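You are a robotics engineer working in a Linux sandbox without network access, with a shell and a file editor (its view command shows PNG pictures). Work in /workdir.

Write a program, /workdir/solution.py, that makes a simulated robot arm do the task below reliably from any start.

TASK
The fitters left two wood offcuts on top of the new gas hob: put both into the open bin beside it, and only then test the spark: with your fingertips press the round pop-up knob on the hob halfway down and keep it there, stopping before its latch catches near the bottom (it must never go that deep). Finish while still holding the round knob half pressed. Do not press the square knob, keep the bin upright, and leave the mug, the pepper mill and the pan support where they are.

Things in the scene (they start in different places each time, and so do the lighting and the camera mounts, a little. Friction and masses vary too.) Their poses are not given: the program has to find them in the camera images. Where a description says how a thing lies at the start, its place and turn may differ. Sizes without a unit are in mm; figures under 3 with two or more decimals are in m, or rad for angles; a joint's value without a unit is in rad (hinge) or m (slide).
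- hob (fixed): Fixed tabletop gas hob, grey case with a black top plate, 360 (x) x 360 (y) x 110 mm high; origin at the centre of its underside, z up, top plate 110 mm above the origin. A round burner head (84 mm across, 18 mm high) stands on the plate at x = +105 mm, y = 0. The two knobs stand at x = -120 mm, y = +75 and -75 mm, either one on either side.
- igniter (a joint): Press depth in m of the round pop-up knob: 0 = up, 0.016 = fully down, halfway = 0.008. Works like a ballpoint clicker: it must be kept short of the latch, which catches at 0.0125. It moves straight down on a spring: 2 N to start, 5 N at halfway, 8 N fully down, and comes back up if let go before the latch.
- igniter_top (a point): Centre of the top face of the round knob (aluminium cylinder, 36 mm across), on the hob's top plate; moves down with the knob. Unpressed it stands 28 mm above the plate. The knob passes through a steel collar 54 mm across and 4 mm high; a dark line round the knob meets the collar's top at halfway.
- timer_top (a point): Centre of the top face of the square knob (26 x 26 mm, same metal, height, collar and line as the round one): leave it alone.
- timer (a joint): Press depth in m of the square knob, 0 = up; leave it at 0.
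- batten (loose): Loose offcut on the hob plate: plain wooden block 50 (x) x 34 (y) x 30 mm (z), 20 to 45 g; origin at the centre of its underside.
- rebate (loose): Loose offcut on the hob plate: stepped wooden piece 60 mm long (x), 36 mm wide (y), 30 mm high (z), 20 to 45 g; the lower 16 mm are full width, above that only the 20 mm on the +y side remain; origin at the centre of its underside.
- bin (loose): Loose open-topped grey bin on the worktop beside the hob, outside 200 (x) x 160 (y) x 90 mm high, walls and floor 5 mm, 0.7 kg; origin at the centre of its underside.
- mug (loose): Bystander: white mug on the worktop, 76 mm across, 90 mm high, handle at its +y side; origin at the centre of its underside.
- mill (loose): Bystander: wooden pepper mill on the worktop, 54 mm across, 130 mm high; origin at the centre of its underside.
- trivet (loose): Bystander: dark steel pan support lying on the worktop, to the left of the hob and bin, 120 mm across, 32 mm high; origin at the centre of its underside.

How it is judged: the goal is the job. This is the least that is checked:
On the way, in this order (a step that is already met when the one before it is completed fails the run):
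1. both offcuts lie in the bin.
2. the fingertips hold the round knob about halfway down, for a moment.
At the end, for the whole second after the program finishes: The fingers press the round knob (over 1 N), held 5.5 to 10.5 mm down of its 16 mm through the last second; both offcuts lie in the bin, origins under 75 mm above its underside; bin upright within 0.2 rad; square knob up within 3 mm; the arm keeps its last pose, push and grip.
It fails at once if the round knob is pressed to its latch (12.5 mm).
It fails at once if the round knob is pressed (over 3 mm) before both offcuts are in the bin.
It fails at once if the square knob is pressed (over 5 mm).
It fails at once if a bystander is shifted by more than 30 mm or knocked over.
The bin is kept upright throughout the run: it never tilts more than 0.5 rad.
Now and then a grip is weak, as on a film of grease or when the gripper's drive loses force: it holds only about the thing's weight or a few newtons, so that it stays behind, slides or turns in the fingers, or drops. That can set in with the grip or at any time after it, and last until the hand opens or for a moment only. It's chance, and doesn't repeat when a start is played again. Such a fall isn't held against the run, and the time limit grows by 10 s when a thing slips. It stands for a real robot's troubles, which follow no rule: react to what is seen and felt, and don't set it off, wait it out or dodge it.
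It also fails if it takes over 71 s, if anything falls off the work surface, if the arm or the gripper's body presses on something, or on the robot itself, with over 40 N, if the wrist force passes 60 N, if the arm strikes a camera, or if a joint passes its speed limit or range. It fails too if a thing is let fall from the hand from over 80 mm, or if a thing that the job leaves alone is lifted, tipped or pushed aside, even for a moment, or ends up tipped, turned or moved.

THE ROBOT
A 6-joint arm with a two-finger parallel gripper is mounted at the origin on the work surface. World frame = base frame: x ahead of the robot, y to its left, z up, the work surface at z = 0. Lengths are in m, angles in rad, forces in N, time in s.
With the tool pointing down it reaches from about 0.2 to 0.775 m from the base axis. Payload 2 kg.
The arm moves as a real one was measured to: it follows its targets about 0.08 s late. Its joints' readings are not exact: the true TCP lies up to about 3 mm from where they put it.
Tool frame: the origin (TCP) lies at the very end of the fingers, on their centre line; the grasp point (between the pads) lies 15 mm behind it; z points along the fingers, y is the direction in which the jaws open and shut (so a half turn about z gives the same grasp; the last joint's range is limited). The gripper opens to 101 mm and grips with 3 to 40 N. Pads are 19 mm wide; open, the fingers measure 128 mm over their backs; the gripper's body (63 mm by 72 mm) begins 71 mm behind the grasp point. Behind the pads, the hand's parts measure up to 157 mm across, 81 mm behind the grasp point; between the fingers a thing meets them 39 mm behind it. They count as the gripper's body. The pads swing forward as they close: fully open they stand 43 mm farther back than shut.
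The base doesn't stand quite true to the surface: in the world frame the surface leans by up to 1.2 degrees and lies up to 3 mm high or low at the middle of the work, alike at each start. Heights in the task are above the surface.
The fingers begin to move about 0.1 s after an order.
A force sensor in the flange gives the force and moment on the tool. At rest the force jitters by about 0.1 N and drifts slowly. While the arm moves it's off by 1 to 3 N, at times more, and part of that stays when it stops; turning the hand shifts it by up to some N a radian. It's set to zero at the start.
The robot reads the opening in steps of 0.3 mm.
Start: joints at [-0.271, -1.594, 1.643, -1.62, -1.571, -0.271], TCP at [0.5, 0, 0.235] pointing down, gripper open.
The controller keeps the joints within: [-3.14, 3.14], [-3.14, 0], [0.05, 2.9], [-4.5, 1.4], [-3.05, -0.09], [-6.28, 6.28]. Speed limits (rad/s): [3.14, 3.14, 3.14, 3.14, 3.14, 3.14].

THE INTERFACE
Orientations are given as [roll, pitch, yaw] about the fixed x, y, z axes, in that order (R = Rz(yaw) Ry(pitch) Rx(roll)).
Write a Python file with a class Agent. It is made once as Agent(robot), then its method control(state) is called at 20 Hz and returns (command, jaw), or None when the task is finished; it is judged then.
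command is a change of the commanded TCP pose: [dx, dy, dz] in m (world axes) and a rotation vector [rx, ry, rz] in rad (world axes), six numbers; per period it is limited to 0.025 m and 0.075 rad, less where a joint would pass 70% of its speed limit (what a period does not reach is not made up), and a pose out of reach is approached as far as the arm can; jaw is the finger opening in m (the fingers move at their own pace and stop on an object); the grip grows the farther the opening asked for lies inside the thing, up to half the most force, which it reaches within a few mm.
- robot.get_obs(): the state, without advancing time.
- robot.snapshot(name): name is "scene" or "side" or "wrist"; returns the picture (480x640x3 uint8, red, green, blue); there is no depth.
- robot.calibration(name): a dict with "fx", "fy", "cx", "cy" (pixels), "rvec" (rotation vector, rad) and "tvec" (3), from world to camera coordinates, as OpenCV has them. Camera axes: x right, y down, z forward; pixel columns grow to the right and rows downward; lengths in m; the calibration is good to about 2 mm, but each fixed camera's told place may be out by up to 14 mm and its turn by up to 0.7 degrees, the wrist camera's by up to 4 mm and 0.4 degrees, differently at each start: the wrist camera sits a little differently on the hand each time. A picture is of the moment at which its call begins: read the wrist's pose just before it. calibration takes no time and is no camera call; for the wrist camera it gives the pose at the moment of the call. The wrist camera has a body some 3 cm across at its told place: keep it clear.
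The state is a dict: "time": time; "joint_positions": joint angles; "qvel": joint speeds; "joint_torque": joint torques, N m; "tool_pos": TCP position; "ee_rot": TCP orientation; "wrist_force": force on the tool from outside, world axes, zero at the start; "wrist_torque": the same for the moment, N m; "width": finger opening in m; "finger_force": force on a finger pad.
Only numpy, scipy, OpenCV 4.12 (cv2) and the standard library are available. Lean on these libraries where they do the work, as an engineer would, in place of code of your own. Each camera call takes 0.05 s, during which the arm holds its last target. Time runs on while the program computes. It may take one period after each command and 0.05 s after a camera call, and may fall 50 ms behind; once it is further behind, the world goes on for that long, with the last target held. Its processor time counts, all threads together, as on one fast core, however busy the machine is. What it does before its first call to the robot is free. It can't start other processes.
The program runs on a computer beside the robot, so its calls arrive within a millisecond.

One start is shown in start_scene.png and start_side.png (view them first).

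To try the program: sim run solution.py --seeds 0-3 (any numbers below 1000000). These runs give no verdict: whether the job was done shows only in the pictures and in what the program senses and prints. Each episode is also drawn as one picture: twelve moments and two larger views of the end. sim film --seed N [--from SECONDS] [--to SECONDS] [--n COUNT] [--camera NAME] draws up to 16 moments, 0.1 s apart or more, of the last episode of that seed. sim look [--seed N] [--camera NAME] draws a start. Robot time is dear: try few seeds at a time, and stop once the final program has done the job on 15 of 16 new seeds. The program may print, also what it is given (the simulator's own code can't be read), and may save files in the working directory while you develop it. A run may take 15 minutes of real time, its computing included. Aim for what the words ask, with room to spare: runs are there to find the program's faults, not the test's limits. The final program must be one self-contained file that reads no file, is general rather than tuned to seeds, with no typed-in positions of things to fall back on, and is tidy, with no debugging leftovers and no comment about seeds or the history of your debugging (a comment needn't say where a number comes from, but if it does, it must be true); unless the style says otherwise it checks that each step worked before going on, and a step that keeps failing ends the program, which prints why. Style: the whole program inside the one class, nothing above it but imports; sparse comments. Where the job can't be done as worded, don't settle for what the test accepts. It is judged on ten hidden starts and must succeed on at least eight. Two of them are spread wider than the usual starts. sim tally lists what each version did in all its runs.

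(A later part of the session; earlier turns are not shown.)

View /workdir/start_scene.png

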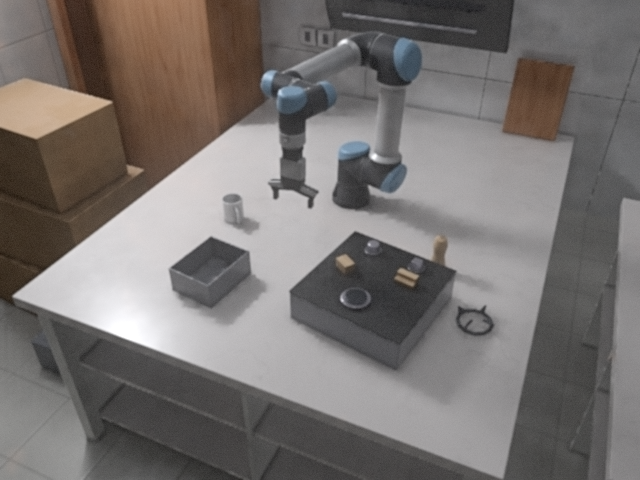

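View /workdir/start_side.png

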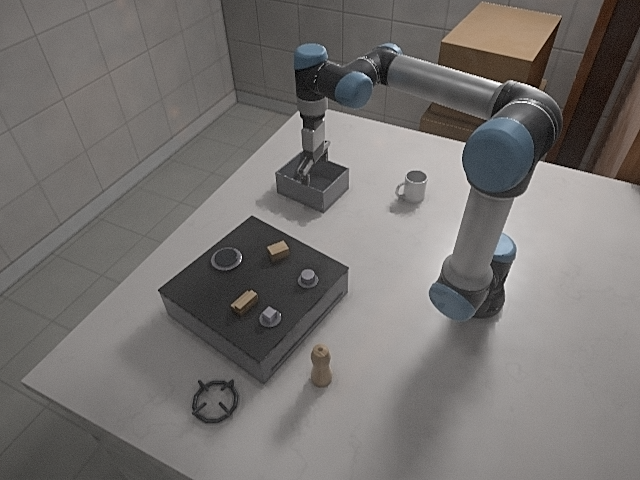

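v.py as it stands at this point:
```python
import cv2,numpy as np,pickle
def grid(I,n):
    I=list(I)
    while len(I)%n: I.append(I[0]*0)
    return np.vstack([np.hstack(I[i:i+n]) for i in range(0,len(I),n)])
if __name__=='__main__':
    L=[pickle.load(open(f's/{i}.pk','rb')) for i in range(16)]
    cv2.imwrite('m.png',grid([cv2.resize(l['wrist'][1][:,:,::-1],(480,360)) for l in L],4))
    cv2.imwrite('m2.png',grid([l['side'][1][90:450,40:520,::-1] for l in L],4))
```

```bash
cd /workdir; cat > solution.py <<'E'
import itertools
from types import SimpleNamespace

import cv2
import numpy as np
from scipy.optimize import least_squares
from scipy.spatial import ConvexHull
from scipy.spatial.transform import Rotation


class Agent:
    """Puts both offcuts in the bin, then holds the round knob half pressed.

    A pose is (x, y, z, roll, pitch, yaw). The steps are generators that yield
    one command per control period and raise RuntimeError when they give up.
    """

    DT = 0.05
    OPEN = 0.101
    CLEAR_ROWS = 305  # wrist picture rows above the open fingers
    HOB = (0.36, 0.36, 0.11)
    BIN = (0.2, 0.16, 0.09)
    BURNER = (0.105, 0.0, 0.128)
    KNOBS = ((-0.12, 0.075, 0.138), (-0.12, -0.075, 0.138))
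    OFFCUTS = (  # length and cross-section
        (0.05, ((-0.017, 0), (0.017, 0), (0.017, 0.03), (-0.017, 0.03))),
        (0.06, ((-0.018, 0), (0.018, 0), (0.018, 0.03), (-0.002, 0.03), (-0.018, 0.016))),
    )
    PRELOAD, SPRING, HALFWAY = 2.0, 375.0, 0.008
    CARRY = 0.065  # fingertip height over the hob plate while travelling

    def __init__(self, robot):
        cv2.setNumThreads(1)
        self.robot = robot
        self.shapes = self.resting_shapes()
        self.jaw = self.OPEN
        self.in_bin = []
        self.job = self.run()

    def control(self, state):
        self.state = state
        try:
            return next(self.job), self.jaw
        except StopIteration:
            return None
        except RuntimeError as why:
            print(f"Stopped at {state['time']:.1f} s: {why}")
            return None

    # The job

    def run(self):
        self.pos = np.array(self.state["tool_pos"])
        self.rot = Rotation.from_euler("xyz", self.state["ee_rot"])
        R, centre = self.camera("wrist")[1:]
        self.lens = self.rot.inv().apply(centre - self.pos)
        self.gaze = self.rot.inv().apply(R.T @ [0, -np.sin(0.15), np.cos(0.15)])

        yield from self.survey()
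        yield from self.clear_hob()
        knob = yield from self.find_round_knob()
        yield from self.press(knob)

    def survey(self):
        fixed = [self.snap("scene"), self.snap("side")]
        self.hob = self.find_box(fixed, self.HOB, (0.55, 0), 0.5, np.arange(-0.79, 0.79, 0.05))
        self.bin = self.find_box(fixed, self.BIN, (0.55, 0), 0.5, np.arange(-1.57, 1.57, 0.1), self.hob)

        for attempt in range(3):
            view = yield from self.look_at_bin(0.46 + 0.03 * attempt)
            guess = self.find_box([view], self.BIN, self.bin[:2], 0.06, self.bin[5] + np.arange(-0.2, 0.2, 0.03))
            pose, support = self.align([view], guess, self.outline(self.BIN), 0.002)
            if support > 0.5:
                self.bin = pose
                break
        else:
            raise RuntimeError("the bin's rim cannot be made out")

        for attempt in range(3):
            views = yield from self.look_at_hob(0.48 - 0.03 * attempt)
            guess = self.find_box(views, self.HOB, self.hob[:2], 0.06, self.hob[5] + np.arange(-0.12, 0.12, 0.02))
            guess[5] += self.quarter_turns(views, guess) * np.pi / 2
            pose, support = self.align(views, guess, self.hob_edges(), 0.015)
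            if support > 0.5:
                self.hob, self.hob_views = pose, views
                return
        raise RuntimeError("the hob's outline cannot be made out")

    def clear_hob(self):
        known = self.offcuts_on_hob(self.hob_views)
        binned, area = 0, 0.0
        for _ in range(7):
            if not known:
                known = self.offcuts_on_hob((yield from self.look_at_hob(0.48)))
            if not known:
                known = yield from self.search_worktop(self.bin[:2])
            if not known:
                raise RuntimeError(f"{binned} of 2 offcuts are in the bin and no other can be found")
            piece = yield from self.inspect(known.pop(0))
            if piece is None:
                continue
            if not (yield from self.pick(piece)):
                known.insert(0, piece.centre)
                continue
            delivered = yield from self.deliver()
            left_at = self.pos[:2].copy()

            view = yield from self.look_at_bin(0.4)
            self.in_bin = [b for b in self.wood(view) if b.on == "bin"]
            seen = sum(b.area for b in self.in_bin)
            if seen > area + 6e-4:
                binned, area = binned + 1, seen
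                if binned == 2:
                    return
            elif not delivered:
                known = (yield from self.search_worktop(left_at)) + known
        raise RuntimeError("the offcuts could not both be put in the bin")

    def search_worktop(self, near):
        for dx, dy in ((0, 0), (0.14, 0), (-0.14, 0), (0, 0.2), (0, -0.2)):
            spot = np.r_[near + (dx, dy), 0.03]
            spot[:2] *= min(1, 0.8 / np.linalg.norm(spot[:2]))
            view = yield from self.look(spot, 0.52, np.arctan2(spot[1], spot[0]), 0.26)
            found = [b for b in self.wood(view) if b.on != "bin" and b.whole and self.fit_offcut(view, b).error < 0.003]
            if found:
                return [min(found, key=lambda b: np.linalg.norm(b.centre[:2] - near)).centre]
        return []

    def inspect(self, centre):
        """Looks at an offcut from close by; returns its fitted shape and pose."""
        best = None
        for turn in (0, 0.7, -0.7):
            distance = 0.27 + max(0, self.HOB[2] - centre[2])
            view = yield from self.look(centre, distance, np.arctan2(centre[1], centre[0]) + turn, 0.1)
            blobs = [b for b in self.wood(view) if b.on != "bin"]
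            near = [b for b in blobs if np.linalg.norm(b.centre - centre) < 0.12]
            if not near:
                break
            blob = min(near, key=lambda b: np.linalg.norm(b.centre - centre))
            centre = blob.centre
            if not blob.whole:
                continue
            piece = self.fit_offcut(view, blob)
            piece.neighbours = [b.rim for b in blobs if b is not blob]
            if best is None or piece.error < best.error:
                best = piece
            if best.error < 0.0012:
                break
        return best if best and best.error < (0.008 if best.on == "hob" else 0.003) else None

    def pick(self, piece):
        grasp = self.plan_grasp(piece)
        along = grasp.rot.apply([0, 0, 1])
        above = grasp.pos - along * (self.travel_height() - grasp.pos[2]) / -along[2]
        self.jaw = grasp.opening
        yield from self.move(above, grasp.rot)
        yield from self.move(grasp.pos - 0.035 * along, speed=0.2)
        yield from self.wait(0.15)
        if not (yield from self.move(grasp.pos, speed=0.05, stop=self.bump(8))):
            yield from self.move(self.state["tool_pos"] - 0.005 * along, speed=0.1)
        yield from self.wait(0.1)

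        self.jaw = 0.0
        pushed = self.bump(10)
        for tick in range(20):
            yield from self.shift(-0.001 * along * pushed())
            if tick > 5 and (self.holding() or self.state["width"] < 0.008):
                break
        yield from self.wait(0.15)
        if abs(self.state["width"] - grasp.width) < 0.02:
            yield from self.move(above, speed=0.15)
            yield from self.wait(0.1)
            if self.holding():
                return True
            yield from self.wait(0.3)
            if self.state["width"] > 0.008:
                return True
        self.jaw = grasp.opening
        yield from self.wait(0.4)
        yield from self.move(above, speed=0.2)
        return False

    def deliver(self):
        """Carries the held offcut to the bin and sets it down; False if it was lost on the way."""
        def lost():
            return self.state["width"] < 0.01

        def room(spot):
            return min((np.linalg.norm(b.centre[:2] - spot[:2]) for b in self.in_bin), default=1)

        spot = max((self.place(self.bin, (x, 0, 0.022)) for x in (-0.042, 0.042)), key=room)
        if room(spot) < 0.06:
            spot[2] += 0.03
        rot = self.downward(self.facing_out(self.bin[5], spot))
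        height = self.travel_height()
        for xy in self.around_knobs(self.pos[:2], spot[:2]):
            if not (yield from self.move(np.r_[xy, height], rot, speed=0.25, stop=lost)):
                return False
        yield from self.move(spot + (0, 0, 0.03), speed=0.2, stop=self.bump(12))
        yield from self.wait(0.1)
        if not (yield from self.move(spot, speed=0.06, stop=self.bump(6))):
            yield from self.move(self.state["tool_pos"] + (0, 0, 0.003), speed=0.1)
        delivered = not lost()
        self.jaw = self.state["width"] + 0.014
        yield from self.wait(0.4)
        yield from self.move(np.r_[self.pos[:2], height], speed=0.3)
        return delivered

    def find_round_knob(self):
        votes = []
        for y, turn, tilt in ((0, 0, 0.2), (0.04, 0, 0), (-0.04, 0, 0), (0, 0.4, 0.3), (0, -0.4, 0.3)):
            target = self.place(self.hob, (-0.12, y, 0.138))
            yaw = self.facing_out(self.hob[5], target) + turn
            view = yield from self.look(target, 0.27, yaw, tilt)
            pose, support = self.align([view], self.hob, self.hob_edges(), 0.001)
            if support < 0.5:
                continue
            tops = [self.place(pose, knob) for knob in self.KNOBS]
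            votes.append([self.roundness(view, top, pose[5]) for top in tops])
            first, second = np.mean(votes, axis=0)
            if len(votes) > 1 and first * second < 0 and abs(first - second) > 0.3:
                return tops[int(second > first)]
        raise RuntimeError("the round knob cannot be told from the square one")

    def press(self, top):
        self.jaw = 0.0
        rot = self.downward(self.facing_out(self.hob[5], top))
        yield from self.move(top + (0, 0, 0.05), rot)
        for _ in range(30):
            if self.state["width"] < 0.002:
                break
            yield from self.wait(self.DT)
        else:
            raise RuntimeError("the fingers do not shut")
        yield from self.move(top + (0, 0, 0.009), speed=0.1)

        for _ in range(3):
            yield from self.wait(0.3)
            zero = yield from self.read_push(0.3)
            while self.state["wrist_force"][2] - zero < 1.5 and self.pos[2] > top[2] - 0.009:
                yield from self.shift((0, 0, -0.0003))
            yield from self.wait(0.25)
            push = (yield from self.read_push(0.3)) - zero
            if push > 1.2:
                break
            yield from self.move(top + (0, 0, 0.009), speed=0.05)
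        else:
            raise RuntimeError("the round knob cannot be felt")

    # Motion

    def shift(self, step):
        self.pos = self.pos + step
        yield np.r_[step, 0, 0, 0]

    def wait(self, seconds):
        for _ in range(round(seconds / self.DT)):
            yield np.zeros(6)

    def move(self, pos, rot=None, speed=0.4, stop=None):
        """Eased straight move with the given peak speed; False if `stop` cut it short."""
        way = pos - self.pos
        turn = np.zeros(3) if rot is None else (rot * self.rot.inv()).as_rotvec()
        length = np.linalg.norm(way)
        seconds = max(np.pi / 2 * max(length / speed, np.linalg.norm(turn) / 1.3), 1.6 * np.sqrt(length), 0.1)
        for share in np.diff(-np.cos(np.linspace(0, np.pi, int(seconds / self.DT) + 2)) / 2):
            if stop and stop():
                return False
            self.pos = self.pos + share * way
            self.rot = Rotation.from_rotvec(share * turn) * self.rot
            yield share * np.r_[way, turn]
        return True

    def look(self, target, distance, yaw, tilt):
        """Takes a wrist picture with the target in the middle of the part the hand leaves clear."""
        self.jaw = self.OPEN
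        while True:
            rot = self.downward(yaw, tilt)
            pos = target - rot.apply(distance * self.gaze + self.lens)
            if self.reachable(pos, rot) or tilt > 0.7:
                break
            tilt += 0.05
        yield from self.move(pos, rot)
        yield from self.wait(0.25)
        self.pos = np.array(self.state["tool_pos"])
        self.rot = Rotation.from_euler("xyz", self.state["ee_rot"])
        return self.snap("wrist")

    def look_at_bin(self, distance):
        target = self.place(self.bin, (0, 0, self.BIN[2]))
        return (yield from self.look(target, distance, self.facing_out(self.bin[5], target), 0.26))

    def look_at_hob(self, distance):
        yaw = self.facing_out(self.hob[5], self.hob, np.pi / 2)
        centre = self.place(self.hob, (0, 0, self.HOB[2]))
        views = []
        for ahead, tilt in ((0.07, 0.4), (-0.06, 0.2)):
            target = centre + ahead * np.array([np.cos(yaw), np.sin(yaw), 0])
            views.append((yield from self.look(target, distance, yaw, tilt)))
        return views

    def read_push(self, seconds):
        readings = []
        for command in self.wait(seconds):
            yield command
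            readings.append(self.state["wrist_force"][2])
        return np.mean(readings)

    def bump(self, newtons):
        zero = np.array(self.state["wrist_force"])
        return lambda: np.linalg.norm(self.state["wrist_force"] - zero) > newtons

    def holding(self):
        return self.state["width"] > 0.01 and self.state["finger_force"] > 3

    def travel_height(self):
        return self.hob[2] + self.HOB[2] + self.CARRY

    @staticmethod
    def reachable(pos, rot):
        wrist = pos - rot.apply([0, 0, 0.333])
        radial = np.sqrt(max(wrist[0] ** 2 + wrist[1] ** 2 - 0.133 ** 2, 0)) - 0.09
        return np.hypot(radial, wrist[2] - 0.163) < 0.76

    @staticmethod
    def downward(yaw, tilt=0.0):
        return Rotation.from_euler("xyz", [np.pi, -tilt, yaw])

    @staticmethod
    def facing_out(yaw, at, symmetry=np.pi):
        """The equivalent yaw that keeps the wrist camera on the side away from the base."""
        return yaw + symmetry * np.round((np.arctan2(at[1], at[0]) - yaw) / symmetry)

    # Planning

    def around_knobs(self, start, end):
        """Waypoints that keep the load from passing over a knob."""
        route = [start]
        for knob in sorted(self.KNOBS, key=lambda k: np.linalg.norm(self.place(self.hob, k)[:2] - start)):
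            way, to_knob = end - route[-1], self.place(self.hob, knob)[:2] - route[-1]
            share = to_knob @ way / (way @ way)
            if 0 < share < 1 and np.linalg.norm(to_knob - share * way) < 0.06:
                route.append(self.place(self.hob, np.add(knob, (0.085, 0, 0)))[:2])
        return route[1:] + [end]

    def plan_grasp(self, piece):
        fixtures = [self.circle(k, 0.022)[0] for k in self.KNOBS] + [self.circle(self.BURNER, 0.042)[0]]
        obstacles = [self.place(self.hob, np.vstack(fixtures))] + piece.neighbours
        if piece.on == "worktop":
            for pose, size in ((self.hob, self.HOB), (self.bin, self.BIN)):
                obstacles += [self.place(pose, self.outline(size)[0] * (1, 1, k)) for k in (0.3, 0.65, 1)]
        obstacles = np.vstack(obstacles)

        options = []
        for axis, slide, spare, tilt, rise in itertools.product(
                piece.axes, (0, 0.008, -0.008), (0.024, 0.014), (0, 0.3, -0.3), (0, 0.008)):
            across = np.array([axis[1], -axis[0], 0])
            width = np.ptp(piece.corners @ axis)
            pos = (axis * self.middle(piece.corners @ axis)
                   + across * (self.middle(piece.corners @ across) + slide))
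            pos[2] = max(piece.corners[:, 2].min() + 0.006, piece.corners[:, 2].max() - 0.035)
            pos[2] += rise + 0.01 * abs(tilt) - self.retreat(width)
            rot = self.downward(self.facing_out(np.arctan2(across[1], across[0]), pos), tilt)
            gap = self.clearance(rot.inv().apply(obstacles - pos), width + spare)
            score = min(gap, 0.012) - 0.1 * (width + 2 * abs(slide) - 2 * spare + 5 * rise) - 0.015 * abs(tilt)
            options.append(SimpleNamespace(pos=pos, rot=rot, width=width, opening=width + spare, gap=gap, score=score))
        options = [o for o in options if o.gap > 0.002]
        if not options:
            raise RuntimeError("there is no room for the fingers round an offcut")
        return max(options, key=lambda o: o.score)

    def clearance(self, points, opening):
        """Least distance from the hand and its way in to points given in the tool frame."""
        tips = self.retreat(opening)
        parts = ((0.011, opening / 2 + 0.014, 0.0),
                 (0.018, opening / 2 + 0.028, tips + 0.028),
                 (0.032, 0.038, 0.086))
        return min(np.maximum(np.abs(points[:, :2]) - (x, y), (points[:, 2:] + back)).max(axis=1).min()
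                   for x, y, back in parts)

    @staticmethod
    def retreat(opening):
        """How far the fingertips stand behind the TCP: they swing on an arc."""
        link, offset = 0.055, 0.0032
        return np.sqrt(link ** 2 - offset ** 2) - np.sqrt(link ** 2 - (opening / 2 + offset) ** 2)

    # Geometry

    @staticmethod
    def middle(values):
        return (values.min() + values.max()) / 2

    @staticmethod
    def place(pose, points):
        return Rotation.from_euler("xyz", pose[3:]).apply(np.array(points, float)) + pose[:3]

    @staticmethod
    def local(pose, points):
        return Rotation.from_euler("xyz", pose[3:]).apply(points - pose[:3], inverse=True)

    @staticmethod
    def project(view, points):
        pixels = points @ view.P[:, :3].T + view.P[:, 3]
        return pixels[..., :2] / pixels[..., 2:]

    @staticmethod
    def unproject(view, pixels, z):
        rays = np.insert(np.array(pixels, float), 2, 1, axis=-1) @ np.linalg.inv(view.P[:, :3]).T
        return view.centre + rays * (z - view.centre[2]) / rays[..., 2:]

    @staticmethod
    def circle(centre, radius, count=32):
        """Points on a level circle, with their outward normals."""
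        angles = np.linspace(0, 2 * np.pi, count, endpoint=False)
        normals = np.c_[np.cos(angles), np.sin(angles), np.zeros(count)]
        return centre + radius * normals, normals

    @staticmethod
    def outline(size, count=40):
        """Points on the top edges of a box, with their outward normals."""
        normals = np.repeat([[1.0, 0, 0], [0, 1, 0], [-1, 0, 0], [0, -1, 0]], count, axis=0)
        along = np.cross([0, 0, 1], normals) * np.tile(np.linspace(-0.95, 0.95, count), 4)[:, None]
        return (normals + along + (0, 0, 2)) * size / 2, normals

    def hob_edges(self):
        """The plate's outline and the collars, with normals pointing to the brighter side."""
        points, normals = self.outline(self.HOB)
        for x, y, _ in self.KNOBS:
            ring, outward = self.circle((x, y, self.HOB[2] + 0.003), 0.027)
            points, normals = np.vstack([points, ring]), np.vstack([normals, -outward])
        return points, normals

    def resting_shapes(self):
        """Corners and level pinch axes of each offcut on each face it could lie on."""
        shapes = []
        for length, section in self.OFFCUTS:
            corners = np.array([(x, y, z) for x in (-length / 2, length / 2) for y, z in section])
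            for normal in np.unique(ConvexHull(corners).equations[:, :3].round(6) + 0.0, axis=0):
                rot = Rotation.align_vectors([[0, 0, -1]], [normal])[0]
                lying = rot.apply(corners)
                lying -= (*lying[:, :2].mean(axis=0), lying[:, 2].min())
                axes = np.array([a for a in rot.apply(np.eye(3)) if abs(a[2]) < 0.01])
                shapes.append((lying, axes))
        return shapes

    # Vision

    def camera(self, name):
        c = self.robot.calibration(name)
        K = np.array([[c["fx"], 0, c["cx"]], [0, c["fy"], c["cy"]], [0, 0, 1]])
        R, t = Rotation.from_rotvec(np.ravel(c["rvec"])).as_matrix(), np.ravel(c["tvec"])
        return K @ np.c_[R, t], R, -R.T @ t

    def snap(self, name):
        P, _, centre = self.camera(name)
        image = self.robot.snapshot(name)
        if name == "wrist":
            image = image[:self.CLEAR_ROWS]
        image = cv2.GaussianBlur(image.astype(np.float32), (0, 0), 0.8)
        shade = np.log(cv2.cvtColor(image, cv2.COLOR_RGB2GRAY) + 10)
        return SimpleNamespace(P=P, centre=centre, image=image, shade=shade)

    @staticmethod
    def plan_view(view, centre, yaw, half, step):
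        """The picture as seen from straight above on the level plane through `centre`."""
        c, s = np.cos(yaw) * step, np.sin(yaw) * step
        x, y, z = centre
        grid = np.array([[c, -s, x - half * (c - s)], [s, c, y - half * (s + c)], [0, 0, z], [0, 0, 1]])
        return cv2.warpPerspective(view.shade, view.P @ grid, (2 * half + 1,) * 2,
                                   flags=cv2.INTER_LINEAR | cv2.WARP_INVERSE_MAP, borderMode=cv2.BORDER_REPLICATE)

    def find_box(self, views, size, centre, span, yaws, avoid=None):
        """Searches for the pose at which a box's straight edges show best."""
        far = span > 0.1  # seen by the fixed cameras, whose told poses disagree a little
        step, slack = (0.007, 7) if far else (0.003, 1)
        hx, hy, m = round(size[0] / 2 / step), round(size[1] / 2 / step), int(span / step)
        n = m + max(hx, hy) + 1
        u, v = np.meshgrid(*[np.arange(-m, m + 1) * step] * 2)
        best, pose = -1, None
        for yaw in yaws:
            c, s = np.cos(yaw), np.sin(yaw)
            x, y = centre[0] + c * u - s * v, centre[1] + s * u + c * v
            total = 0
            for view in views:
                sides = []
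                for z in (size[2], 0) if far else (size[2],):
                    plan = self.plan_view(view, (*centre, z), yaw, n, step)
                    gx = cv2.blur(np.clip(cv2.Sobel(plan, -1, 1, 0), -1, 1), (1, 2 * hy - 1))
                    gy = cv2.blur(np.clip(cv2.Sobel(plan, -1, 0, 1), -1, 1), (2 * hx - 1, 1))
                    for edge, dx, dy in ((gx, hx, 0), (gx, -hx, 0), (gy, 0, hy), (gy, 0, -hy)):
                        if z or (view.centre[:2] - centre) @ (c * dx - s * dy, s * dx + c * dy) > 0:
                            edge = edge[n - m + dy:n + m + 1 + dy, n - m + dx:n + m + 1 + dx]
                            sides.append(np.sqrt(np.abs(edge) if far else np.maximum(edge * np.sign(dx + dy), 0)))
                score = np.mean(sides, axis=0)
                total = total + cv2.dilate(score, np.ones((slack, slack))) + 0.1 * score
            total[(np.hypot(x, y) > 0.87) | (x < 0.22)] = 0
            if avoid is not None:
                total[np.hypot(x - avoid[0], y - avoid[1]) < 0.25] = 0
            i = total.argmax()
            if total.flat[i] > best:
                best, pose = total.flat[i], np.array([x.flat[i], y.flat[i], 0, 0, 0, yaw])
        return pose

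    def profiles(self, view, points, normals, reach):
        """Brightness slope across model edges: pixels, image normals, slopes, and which are in view."""
        pixels = self.project(view, points)
        along = self.project(view, points + 0.001 * np.cross([0, 0, 1], normals)) - pixels
        across = np.c_[-along[:, 1], along[:, 0]] / np.linalg.norm(along, axis=1)[:, None]
        samples = np.float32(pixels[:, None] + np.arange(-reach, reach + 0.1, 0.25)[:, None] * across[:, None])
        shade = cv2.remap(view.shade, samples, None, cv2.INTER_CUBIC, borderMode=cv2.BORDER_REPLICATE)
        inside = ((samples > 1) & (samples < np.array(view.shade.shape[::-1]) - 2)).all(axis=(1, 2))
        return pixels, across, np.gradient(np.exp(shade), 0.25, axis=1) / np.exp(shade).mean(axis=1)[:, None], inside

    def align(self, views, guess, edges, lean):
        """Refines a pose on dark-to-bright edges; also returns the share of them that fit."""
        points, normals = edges
        spread = np.array([0.02, 0.02, 0.006, lean, lean, 0.05])
        pose = guess
        for reach in (9, 4, 2.5):
            matches, visible = [], 0
            for view in views:
                turned = self.place(pose, normals) - pose[:3]
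                pixels, across, slopes, inside = self.profiles(view, self.place(pose, points), turned, reach)
                good = inside & (slopes.max(axis=1) > 0.02)
                found = pixels + across * (slopes.argmax(axis=1) * 0.25 - reach)[:, None]
                matches.append((view, points[good], found[good], across[good]))
                visible += inside.sum()

            def misfit(p):
                errors = [((self.project(v, self.place(p, q)) - f) * a).sum(axis=1) for v, q, f, a in matches]
                return np.concatenate(errors + [(p - guess) / spread])

            fit = least_squares(misfit, pose, loss="soft_l1", x_scale=spread, max_nfev=15)
            pose = fit.x
        return pose, (np.abs(fit.fun[:-6]) < 1.5).sum() / max(visible, 40)

    def quarter_turns(self, views, pose):
        """Which side of the square plate the knobs stand on."""
        def brightness(turns):
            turned = pose + (0, 0, 0, 0, 0, turns * np.pi / 2)
            total = 0
            for x, y, _ in self.KNOBS:
                ring, outward = self.circle((x, y, self.HOB[2]), 0.027)
                for view in views:
                    _, _, slopes, inside = self.profiles(
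                        view, self.place(turned, ring), self.place(turned, -outward) - pose[:3], 5)
                    total += np.minimum(slopes.max(axis=1), 0.1)[inside].sum()
            return total

        return max((0, 1, -1, 2), key=brightness)

    def roundness(self, view, top, yaw):
        """Positive if a knob's top shows the round outline better than the square one."""
        def match(points, normals):
            scores = []
            for dx, dy in itertools.product(np.linspace(-0.0015, 0.0015, 5), repeat=2):
                pose = np.r_[top + (dx, dy, 0), 0, 0, yaw]
                slopes = self.profiles(view, self.place(pose, points), self.place(pose, normals) - pose[:3], 1)[2]
                arcs = np.abs(slopes.reshape(8, -1, slopes.shape[1]).mean(axis=1)).max(axis=1)
                scores.append(np.log(arcs + 0.01).mean())
            return max(scores)

        return match(*self.circle((0, 0, 0), 0.0178, 64)) - match(*self.outline((0.0256, 0.0256, 0), 16))

    def wood(self, view):
        """Wood-coloured patches, each with the surface it lies on."""
        red, _, blue = cv2.split(view.image)
        warmth = (red - blue) / (red + blue + 20)
        mask = np.uint8((warmth - np.median(warmth[::4, ::4]) > 0.075) & (red - blue > 5))
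        mask = cv2.morphologyEx(mask, cv2.MORPH_OPEN, np.ones((3, 3)))
        mask = cv2.morphologyEx(mask, cv2.MORPH_CLOSE, np.ones((5, 5)))
        blobs = []
        for contour in cv2.findContours(mask, cv2.RETR_EXTERNAL, cv2.CHAIN_APPROX_NONE)[0]:
            pixels = contour[:, 0].astype(float)
            if len(pixels) < 50:
                continue
            on, floor = self.surface_under(view, pixels.mean(axis=0))
            rim = self.unproject(view, pixels, floor + 0.025)
            area = cv2.contourArea(np.float32(rim[:, :2]))
            if 4e-4 < area < 0.009:
                whole = pixels.min() > 1 and (pixels < np.array(mask.shape[::-1]) - 2).all()
                centre = self.unproject(view, pixels.mean(axis=0), floor + 0.015)
                blobs.append(SimpleNamespace(pixels=pixels, on=on, floor=floor, rim=rim, area=area,
                                             whole=whole, centre=centre))
        return blobs

    def surface_under(self, view, pixel):
        x, y, _ = self.local(self.hob, self.unproject(view, pixel, self.hob[2] + self.HOB[2] + 0.015))
        if max(abs(x), abs(y)) < self.HOB[0] / 2:
            z = self.BURNER[2] if np.hypot(x - self.BURNER[0], y) < 0.036 else self.HOB[2]
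            return "hob", self.place(self.hob, (x, y, z))[2]
        point = self.unproject(view, pixel, self.hob[2] + 0.02)
        floor = self.place(self.hob, self.local(self.hob, point) * (1, 1, 0))[2]
        if (np.abs(self.local(self.bin, point)[:2]) < np.array(self.BIN[:2]) / 2 - 0.003).all():
            return "bin", floor + 0.005
        return "worktop", floor

    def offcuts_on_hob(self, views):
        centres = []
        for blob in sorted((b for v in views for b in self.wood(v) if b.on == "hob"), key=lambda b: not b.whole):
            if all(np.linalg.norm(blob.centre - c) > 0.035 for c in centres):
                centres.append(blob.centre)
        return sorted(centres, key=lambda c: np.linalg.norm(c[:2] - self.bin[:2]))

    def fit_offcut(self, view, blob):
        """Finds the resting shape and pose whose convex outline matches a patch."""
        directions = self.circle((0, 0, 0), 1, 48)[1][:, :2]
        seen = (blob.pixels @ directions.T).max(axis=0)
        nuisance = np.c_[directions, np.ones(len(directions))]
        ignore_shift = np.eye(len(directions)) - nuisance @ np.linalg.pinv(nuisance) * 0.98
        yaws = np.linspace(-np.pi, np.pi, 72, endpoint=False)
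        spins = Rotation.from_euler("z", yaws).as_matrix()
        start = np.r_[blob.centre[:2], blob.floor]

        def pose_of(p):
            return np.array([p[0], p[1], blob.floor, 0, 0, p[2]])

        def misfit(p, corners):
            return (self.project(view, self.place(pose_of(p), corners)) @ directions.T).max(axis=0) - seen

        guesses = []
        for corners, axes in self.shapes:
            outlines = (self.project(view, corners @ spins.transpose(0, 2, 1) + start) @ directions.T).max(axis=1)
            errors = ((outlines - seen) @ ignore_shift).std(axis=1)
            guesses.append((errors.min(), yaws[errors.argmin()], corners, axes))
        fits = [(least_squares(misfit, [*start[:2], yaw], args=(corners,), x_scale=[1, 1, 30], max_nfev=12), corners, axes)
                for _, yaw, corners, axes in sorted(guesses, key=lambda g: g[0])[:8]]
        fit, corners, axes = min(fits, key=lambda f: f[0].cost)
        pose = pose_of(fit.x)
        metres_per_pixel = np.sqrt(blob.area / cv2.contourArea(np.float32(blob.pixels)))
        return SimpleNamespace(corners=self.place(pose, corners), axes=self.place(pose, axes) - pose[:3], on=blob.on,
                               centre=blob.centre, error=np.sqrt(np.mean(fit.fun ** 2)) * metres_per_pixel)
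E
cat > off.py <<'E'
import cv2,numpy as np,pickle,glob,time
from v import grid
from solution import Agent
np.set_printoptions(precision=4,suppress=True,linewidth=200)
class Fake:
    def calibration(s,n): return s.l[2]
    def snapshot(s,n): return s.l[3]
def view(a,l):
    a.robot.l=l; v=a.snap(l[0]); v.raw=l[3][:,:,::-1].copy(); return v
def dots(a,v,p,c=(0,0,255),r=1):
    for q in a.project(v,p): cv2.circle(v.raw,tuple(np.int32(q*16)),r*16,c,-1,cv2.LINE_AA,4)
if __name__=='__main__':
  out=[]
  for f in sorted(glob.glob('d/*.pk')):
    h,b,L=pickle.load(open(f,'rb'));a=Agent(Fake());V=[view(a,l) for l in L];t=time.time()
    a.hob=a.find_box(V[:2],a.HOB,(.55,0),.5,np.arange(-.79,.79,.05))
    a.bin=a.find_box(V[:2],a.BIN,(.55,0),.5,np.arange(-1.57,1.57,.1),a.hob)
    g=a.find_box([V[2]],a.BIN,a.bin[:2],.06,a.bin[5]+np.arange(-.2,.2,.03))
    a.bin,s=a.align([V[2]],g,a.outline(a.BIN),.002);print('bin',a.bin,s)
    g=a.find_box([V[3]],a.HOB,a.hob[:2],.06,a.hob[5]+np.arange(-.12,.12,.02))
    q=a.quarter_turns([V[3]],g)
    a.hob,s=a.align([V[3]],g,a.hob_edges(),.015);print('hob',a.hob,s,q,time.time()-t)
    p,s=a.align(V[3:],g,a.hob_edges(),.015);print('all',p,s)
    for v in V[3:7]:
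        t=time.time();p,s=a.align([v],a.hob,a.hob_edges(),.001);T=[a.place(p,k) for k in a.KNOBS]
        print('  ',T[0],round(s,2),np.array([a.roundness(v,t,p[5]) for t in T]),round(time.time()-t,3))
    for v in (V[3],V[7]):
        for bl in a.wood(v):
            t=time.time();p=a.fit_offcut(v,bl);dots(a,v,p.corners,(0,255,0),2);p.neighbours=[]
            print('   wood',bl.on,bl.whole,round(bl.area*1e6),p.corners.mean(0),len(p.corners),np.ptp(p.corners[:,2]).round(3),round(p.error*1e3,2),round(time.time()-t,3),end=' ')
            if bl.on=='hob': g=a.plan_grasp(p);print(round(g.width,3),round(g.gap,3),end='')
            print()
    dots(a,V[2],a.place(a.bin,a.outline(a.BIN)[0]));dots(a,V[3],a.place(a.hob,a.hob_edges()[0]))
    out+=[V[k].raw[:320] for k in (2,3,7)]
  cv2.imwrite('m.png',grid(out,3))
E
python3 off.py
```

View /workdir/m.png

```text
bin [ 0.5604 -0.279  -0.0184 -0.     -0.0001  0.2079] 0.775
hob [ 0.4972  0.3114 -0.003  -0.0039 -0.0046  0.4987] 1.0 0 0.3313932418823242
all [ 0.4978  0.3115 -0.0021 -0.0096 -0.0111  0.4999] 0.8829174664107485
   [0.3552 0.32   0.134 ] 1.0 [-0.3729  1.0008] 0.038
   [0.3555 0.3201 0.1347] 0.83 [-0.6046  1.3341] 0.04
   [0.3553 0.3198 0.135 ] 0.82 [-0.1898  0.9074] 0.043
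   [0.3553 0.3207 0.1349] 0.88 [-1.1972  1.182 ] 0.046
   wood hob True 2296 [0.3779 0.4036 0.1212] 8 0.03 1.07 0.031 0.034 0.013
   wood hob True 2621 [0.4897 0.2685 0.1218] 10 0.03 0.99 0.032 0.036 0.058
   wood hob False 1494 [0.3868 0.3918 0.1233] 8 0.034 8.19 0.036 0.03 0.012
   wood hob True 3048 [0.4895 0.2688 0.1218] 10 0.03 1.4 0.032 0.036 0.058
bin [ 0.5881  0.2826 -0.0102  0.0009 -0.0001  0.117 ] 0.9125
hob [ 0.5631 -0.1072  0.      0.0054 -0.0087 -0.196 ] 0.9761904761904762 0 0.3451113700866699
all [ 0.5643 -0.1088  0.0027 -0.0006 -0.0192 -0.1963] 0.8162544169611308
   [ 0.4587 -0.0107  0.1373] 0.98 [ 1.044  -0.4244] 0.038
   [ 0.4593 -0.0122  0.1388] 0.91 [ 1.1944 -0.6263] 0.041
   [ 0.4592 -0.0126  0.139 ] 0.89 [ 1.454  -0.9233] 0.044
   [ 0.4594 -0.0115  0.1397] 0.86 [ 1.3219 -0.7989] 0.053
   wood hob True 2314 [ 0.5782 -0.0546  0.1254] 8 0.03 1.52 0.03 0.034 0.053
   wood hob False 1118 [ 0.6222 -0.2561  0.127 ] 8 0.034 8.25 0.034 0.03 0.07
   wood hob True 2697 [ 0.5779 -0.0541  0.1254] 8 0.03 1.03 0.022 0.034 0.054
bin [ 0.5669  0.2651  0.0007  0.0002 -0.0003 -0.0853] 0.96875
hob [ 0.6069 -0.2094  0.0025 -0.0028 -0.0032  0.119 ] 1.0 0 0.35323524475097656
all [ 0.6096 -0.2102  0.0045 -0.0084 -0.0125  0.12  ] 0.7759856630824373
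   [ 0.4784 -0.1488  0.1399] 1.0 [-0.5324  0.9787] 0.04
   [ 0.4805 -0.1498  0.1408] 0.85 [-0.1909  1.1177] 0.045
   [ 0.4804 -0.1501  0.141 ] 0.86 [-0.7326  0.8774] 0.046
   [ 0.4809 -0.1492  0.1416] 0.9 [-1.0176  1.1235] 0.053
   wood hob True 2263 [ 0.5809 -0.0898  0.1272] 8 0.03 1.02 0.026 0.034 0.06
   wood hob True 2656 [ 0.6472 -0.2899  0.1281] 10 0.03 0.81 0.03 0.036 0.02
   wood hob False 1088 [ 0.5777 -0.1033  0.1306] 10 0.036 9.84 0.033 0.03 0.042
   wood hob True 2348 [ 0.6483 -0.2896  0.1281] 10 0.03 0.69 0.025 0.036 0.02
bin [ 0.5165  0.1053 -0.0115  0.0002 -0.0003 -0.2305] 0.94375
hob [ 0.6841 -0.2492  0.0012  0.0106 -0.0064 -0.1191] 0.42138364779874216 0 0.3480648994445801
all [ 0.6824 -0.2488  0.0015  0.0163 -0.002  -0.1194] 0.2667910447761194
   [ 0.5738 -0.1619  0.1392] 0.43 [-0.0338  0.0039] 0.038
   [ 0.5704 -0.1576  0.1423] 0.12 [0.0123 0.0022] 0.045
   [ 0.5704 -0.1593  0.1334] 0.26 [-0.0936 -0.0511] 0.044
   [ 0.5734 -0.1611  0.1429] 0.19 [ 0.0083 -0.0083] 0.041
   wood hob True 2282 [ 0.6049 -0.2763  0.1253] 8 0.03 1.7 0.029 0.05 0.016
   wood hob True 2743 [ 0.6566 -0.167   0.1266] 10 0.03 1.09 0.039 0.036 0.02
   wood hob True 2288 [ 0.6042 -0.2744  0.1253] 8 0.03 1.12 0.032 0.05 0.016
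   wood hob False 2861 [ 0.6598 -0.1639  0.127 ] 10 0.03 0.96 0.02 0.036 0.02
bin [ 0.6455 -0.1341  0.0061  0.001  -0.0011  0.1274] 0.3
hob [ 0.6968  0.1452 -0.0002 -0.0043 -0.0069  0.1088] 0.35185185185185186 0 0.32819437980651855
all [ 0.6948  0.1443 -0.0008 -0.0184 -0.0049  0.1104] 0.1813380281690141
   [0.5684 0.207  0.1367] 0.32 [-0.2693 -0.045 ] 0.038
   [0.5684 0.2078 0.1346] 0.21 [-0.1154  0.0391] 0.043
   [0.5639 0.2084 0.1283] 0.21 [-0.1326  0.0019] 0.057
   [0.5669 0.2063 0.1371] 0.14 [ 0.0726 -0.0739] 0.042
   wood hob True 2392 [0.5822 0.2304 0.1237] 8 0.03 1.78 0.024 0.034 0.005
   wood hob True 2638 [0.6415 0.0822 0.1245] 10 0.03 1.07 0.026 0.036 0.022
   wood hob False 2915 [0.5824 0.2281 0.1257] 8 0.034 1.25 0.028 0.03 0.003
   wood hob True 2824 [0.6424 0.0798 0.1248] 10 0.03 1.24 0.027 0.036 0.022
bin [ 0.5469  0.2629 -0.0094  0.0006 -0.     -0.0899] 0.73125
hob [ 0.6848 -0.1093  0.0032 -0.0023 -0.0038 -0.213 ] 0.5058823529411764 0 0.33887624740600586
all [ 0.6852 -0.1098  0.0036 -0.0045 -0.006  -0.2116] 0.3391003460207612
   [ 0.5846 -0.0106  0.1406] 0.47 [-0.1399 -0.3142] 0.039
   [ 0.585  -0.0111  0.1409] 0.33 [-0.0948 -0.1662] 0.042
   [ 0.5838 -0.0111  0.1405] 0.27 [-0.3192 -0.2343] 0.042
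   [ 0.5836 -0.0105  0.1415] 0.25 [-0.0905 -0.3611] 0.039
   wood hob True 2742 [ 0.6464 -0.0028  0.128 ] 10 0.03 1.3 0.031 0.06 0.024
   wood hob True 2347 [ 0.6163 -0.2124  0.1283] 8 0.03 1.16 0.029 0.034 0.013
   wood hob False 2182 [ 0.6502 -0.0231  0.1378] 8 0.05 4.21 0.032 0.03 0.026
   wood hob True 2417 [ 0.6166 -0.2117  0.1283] 8 0.03 1.16 0.037 0.034 0.013
```

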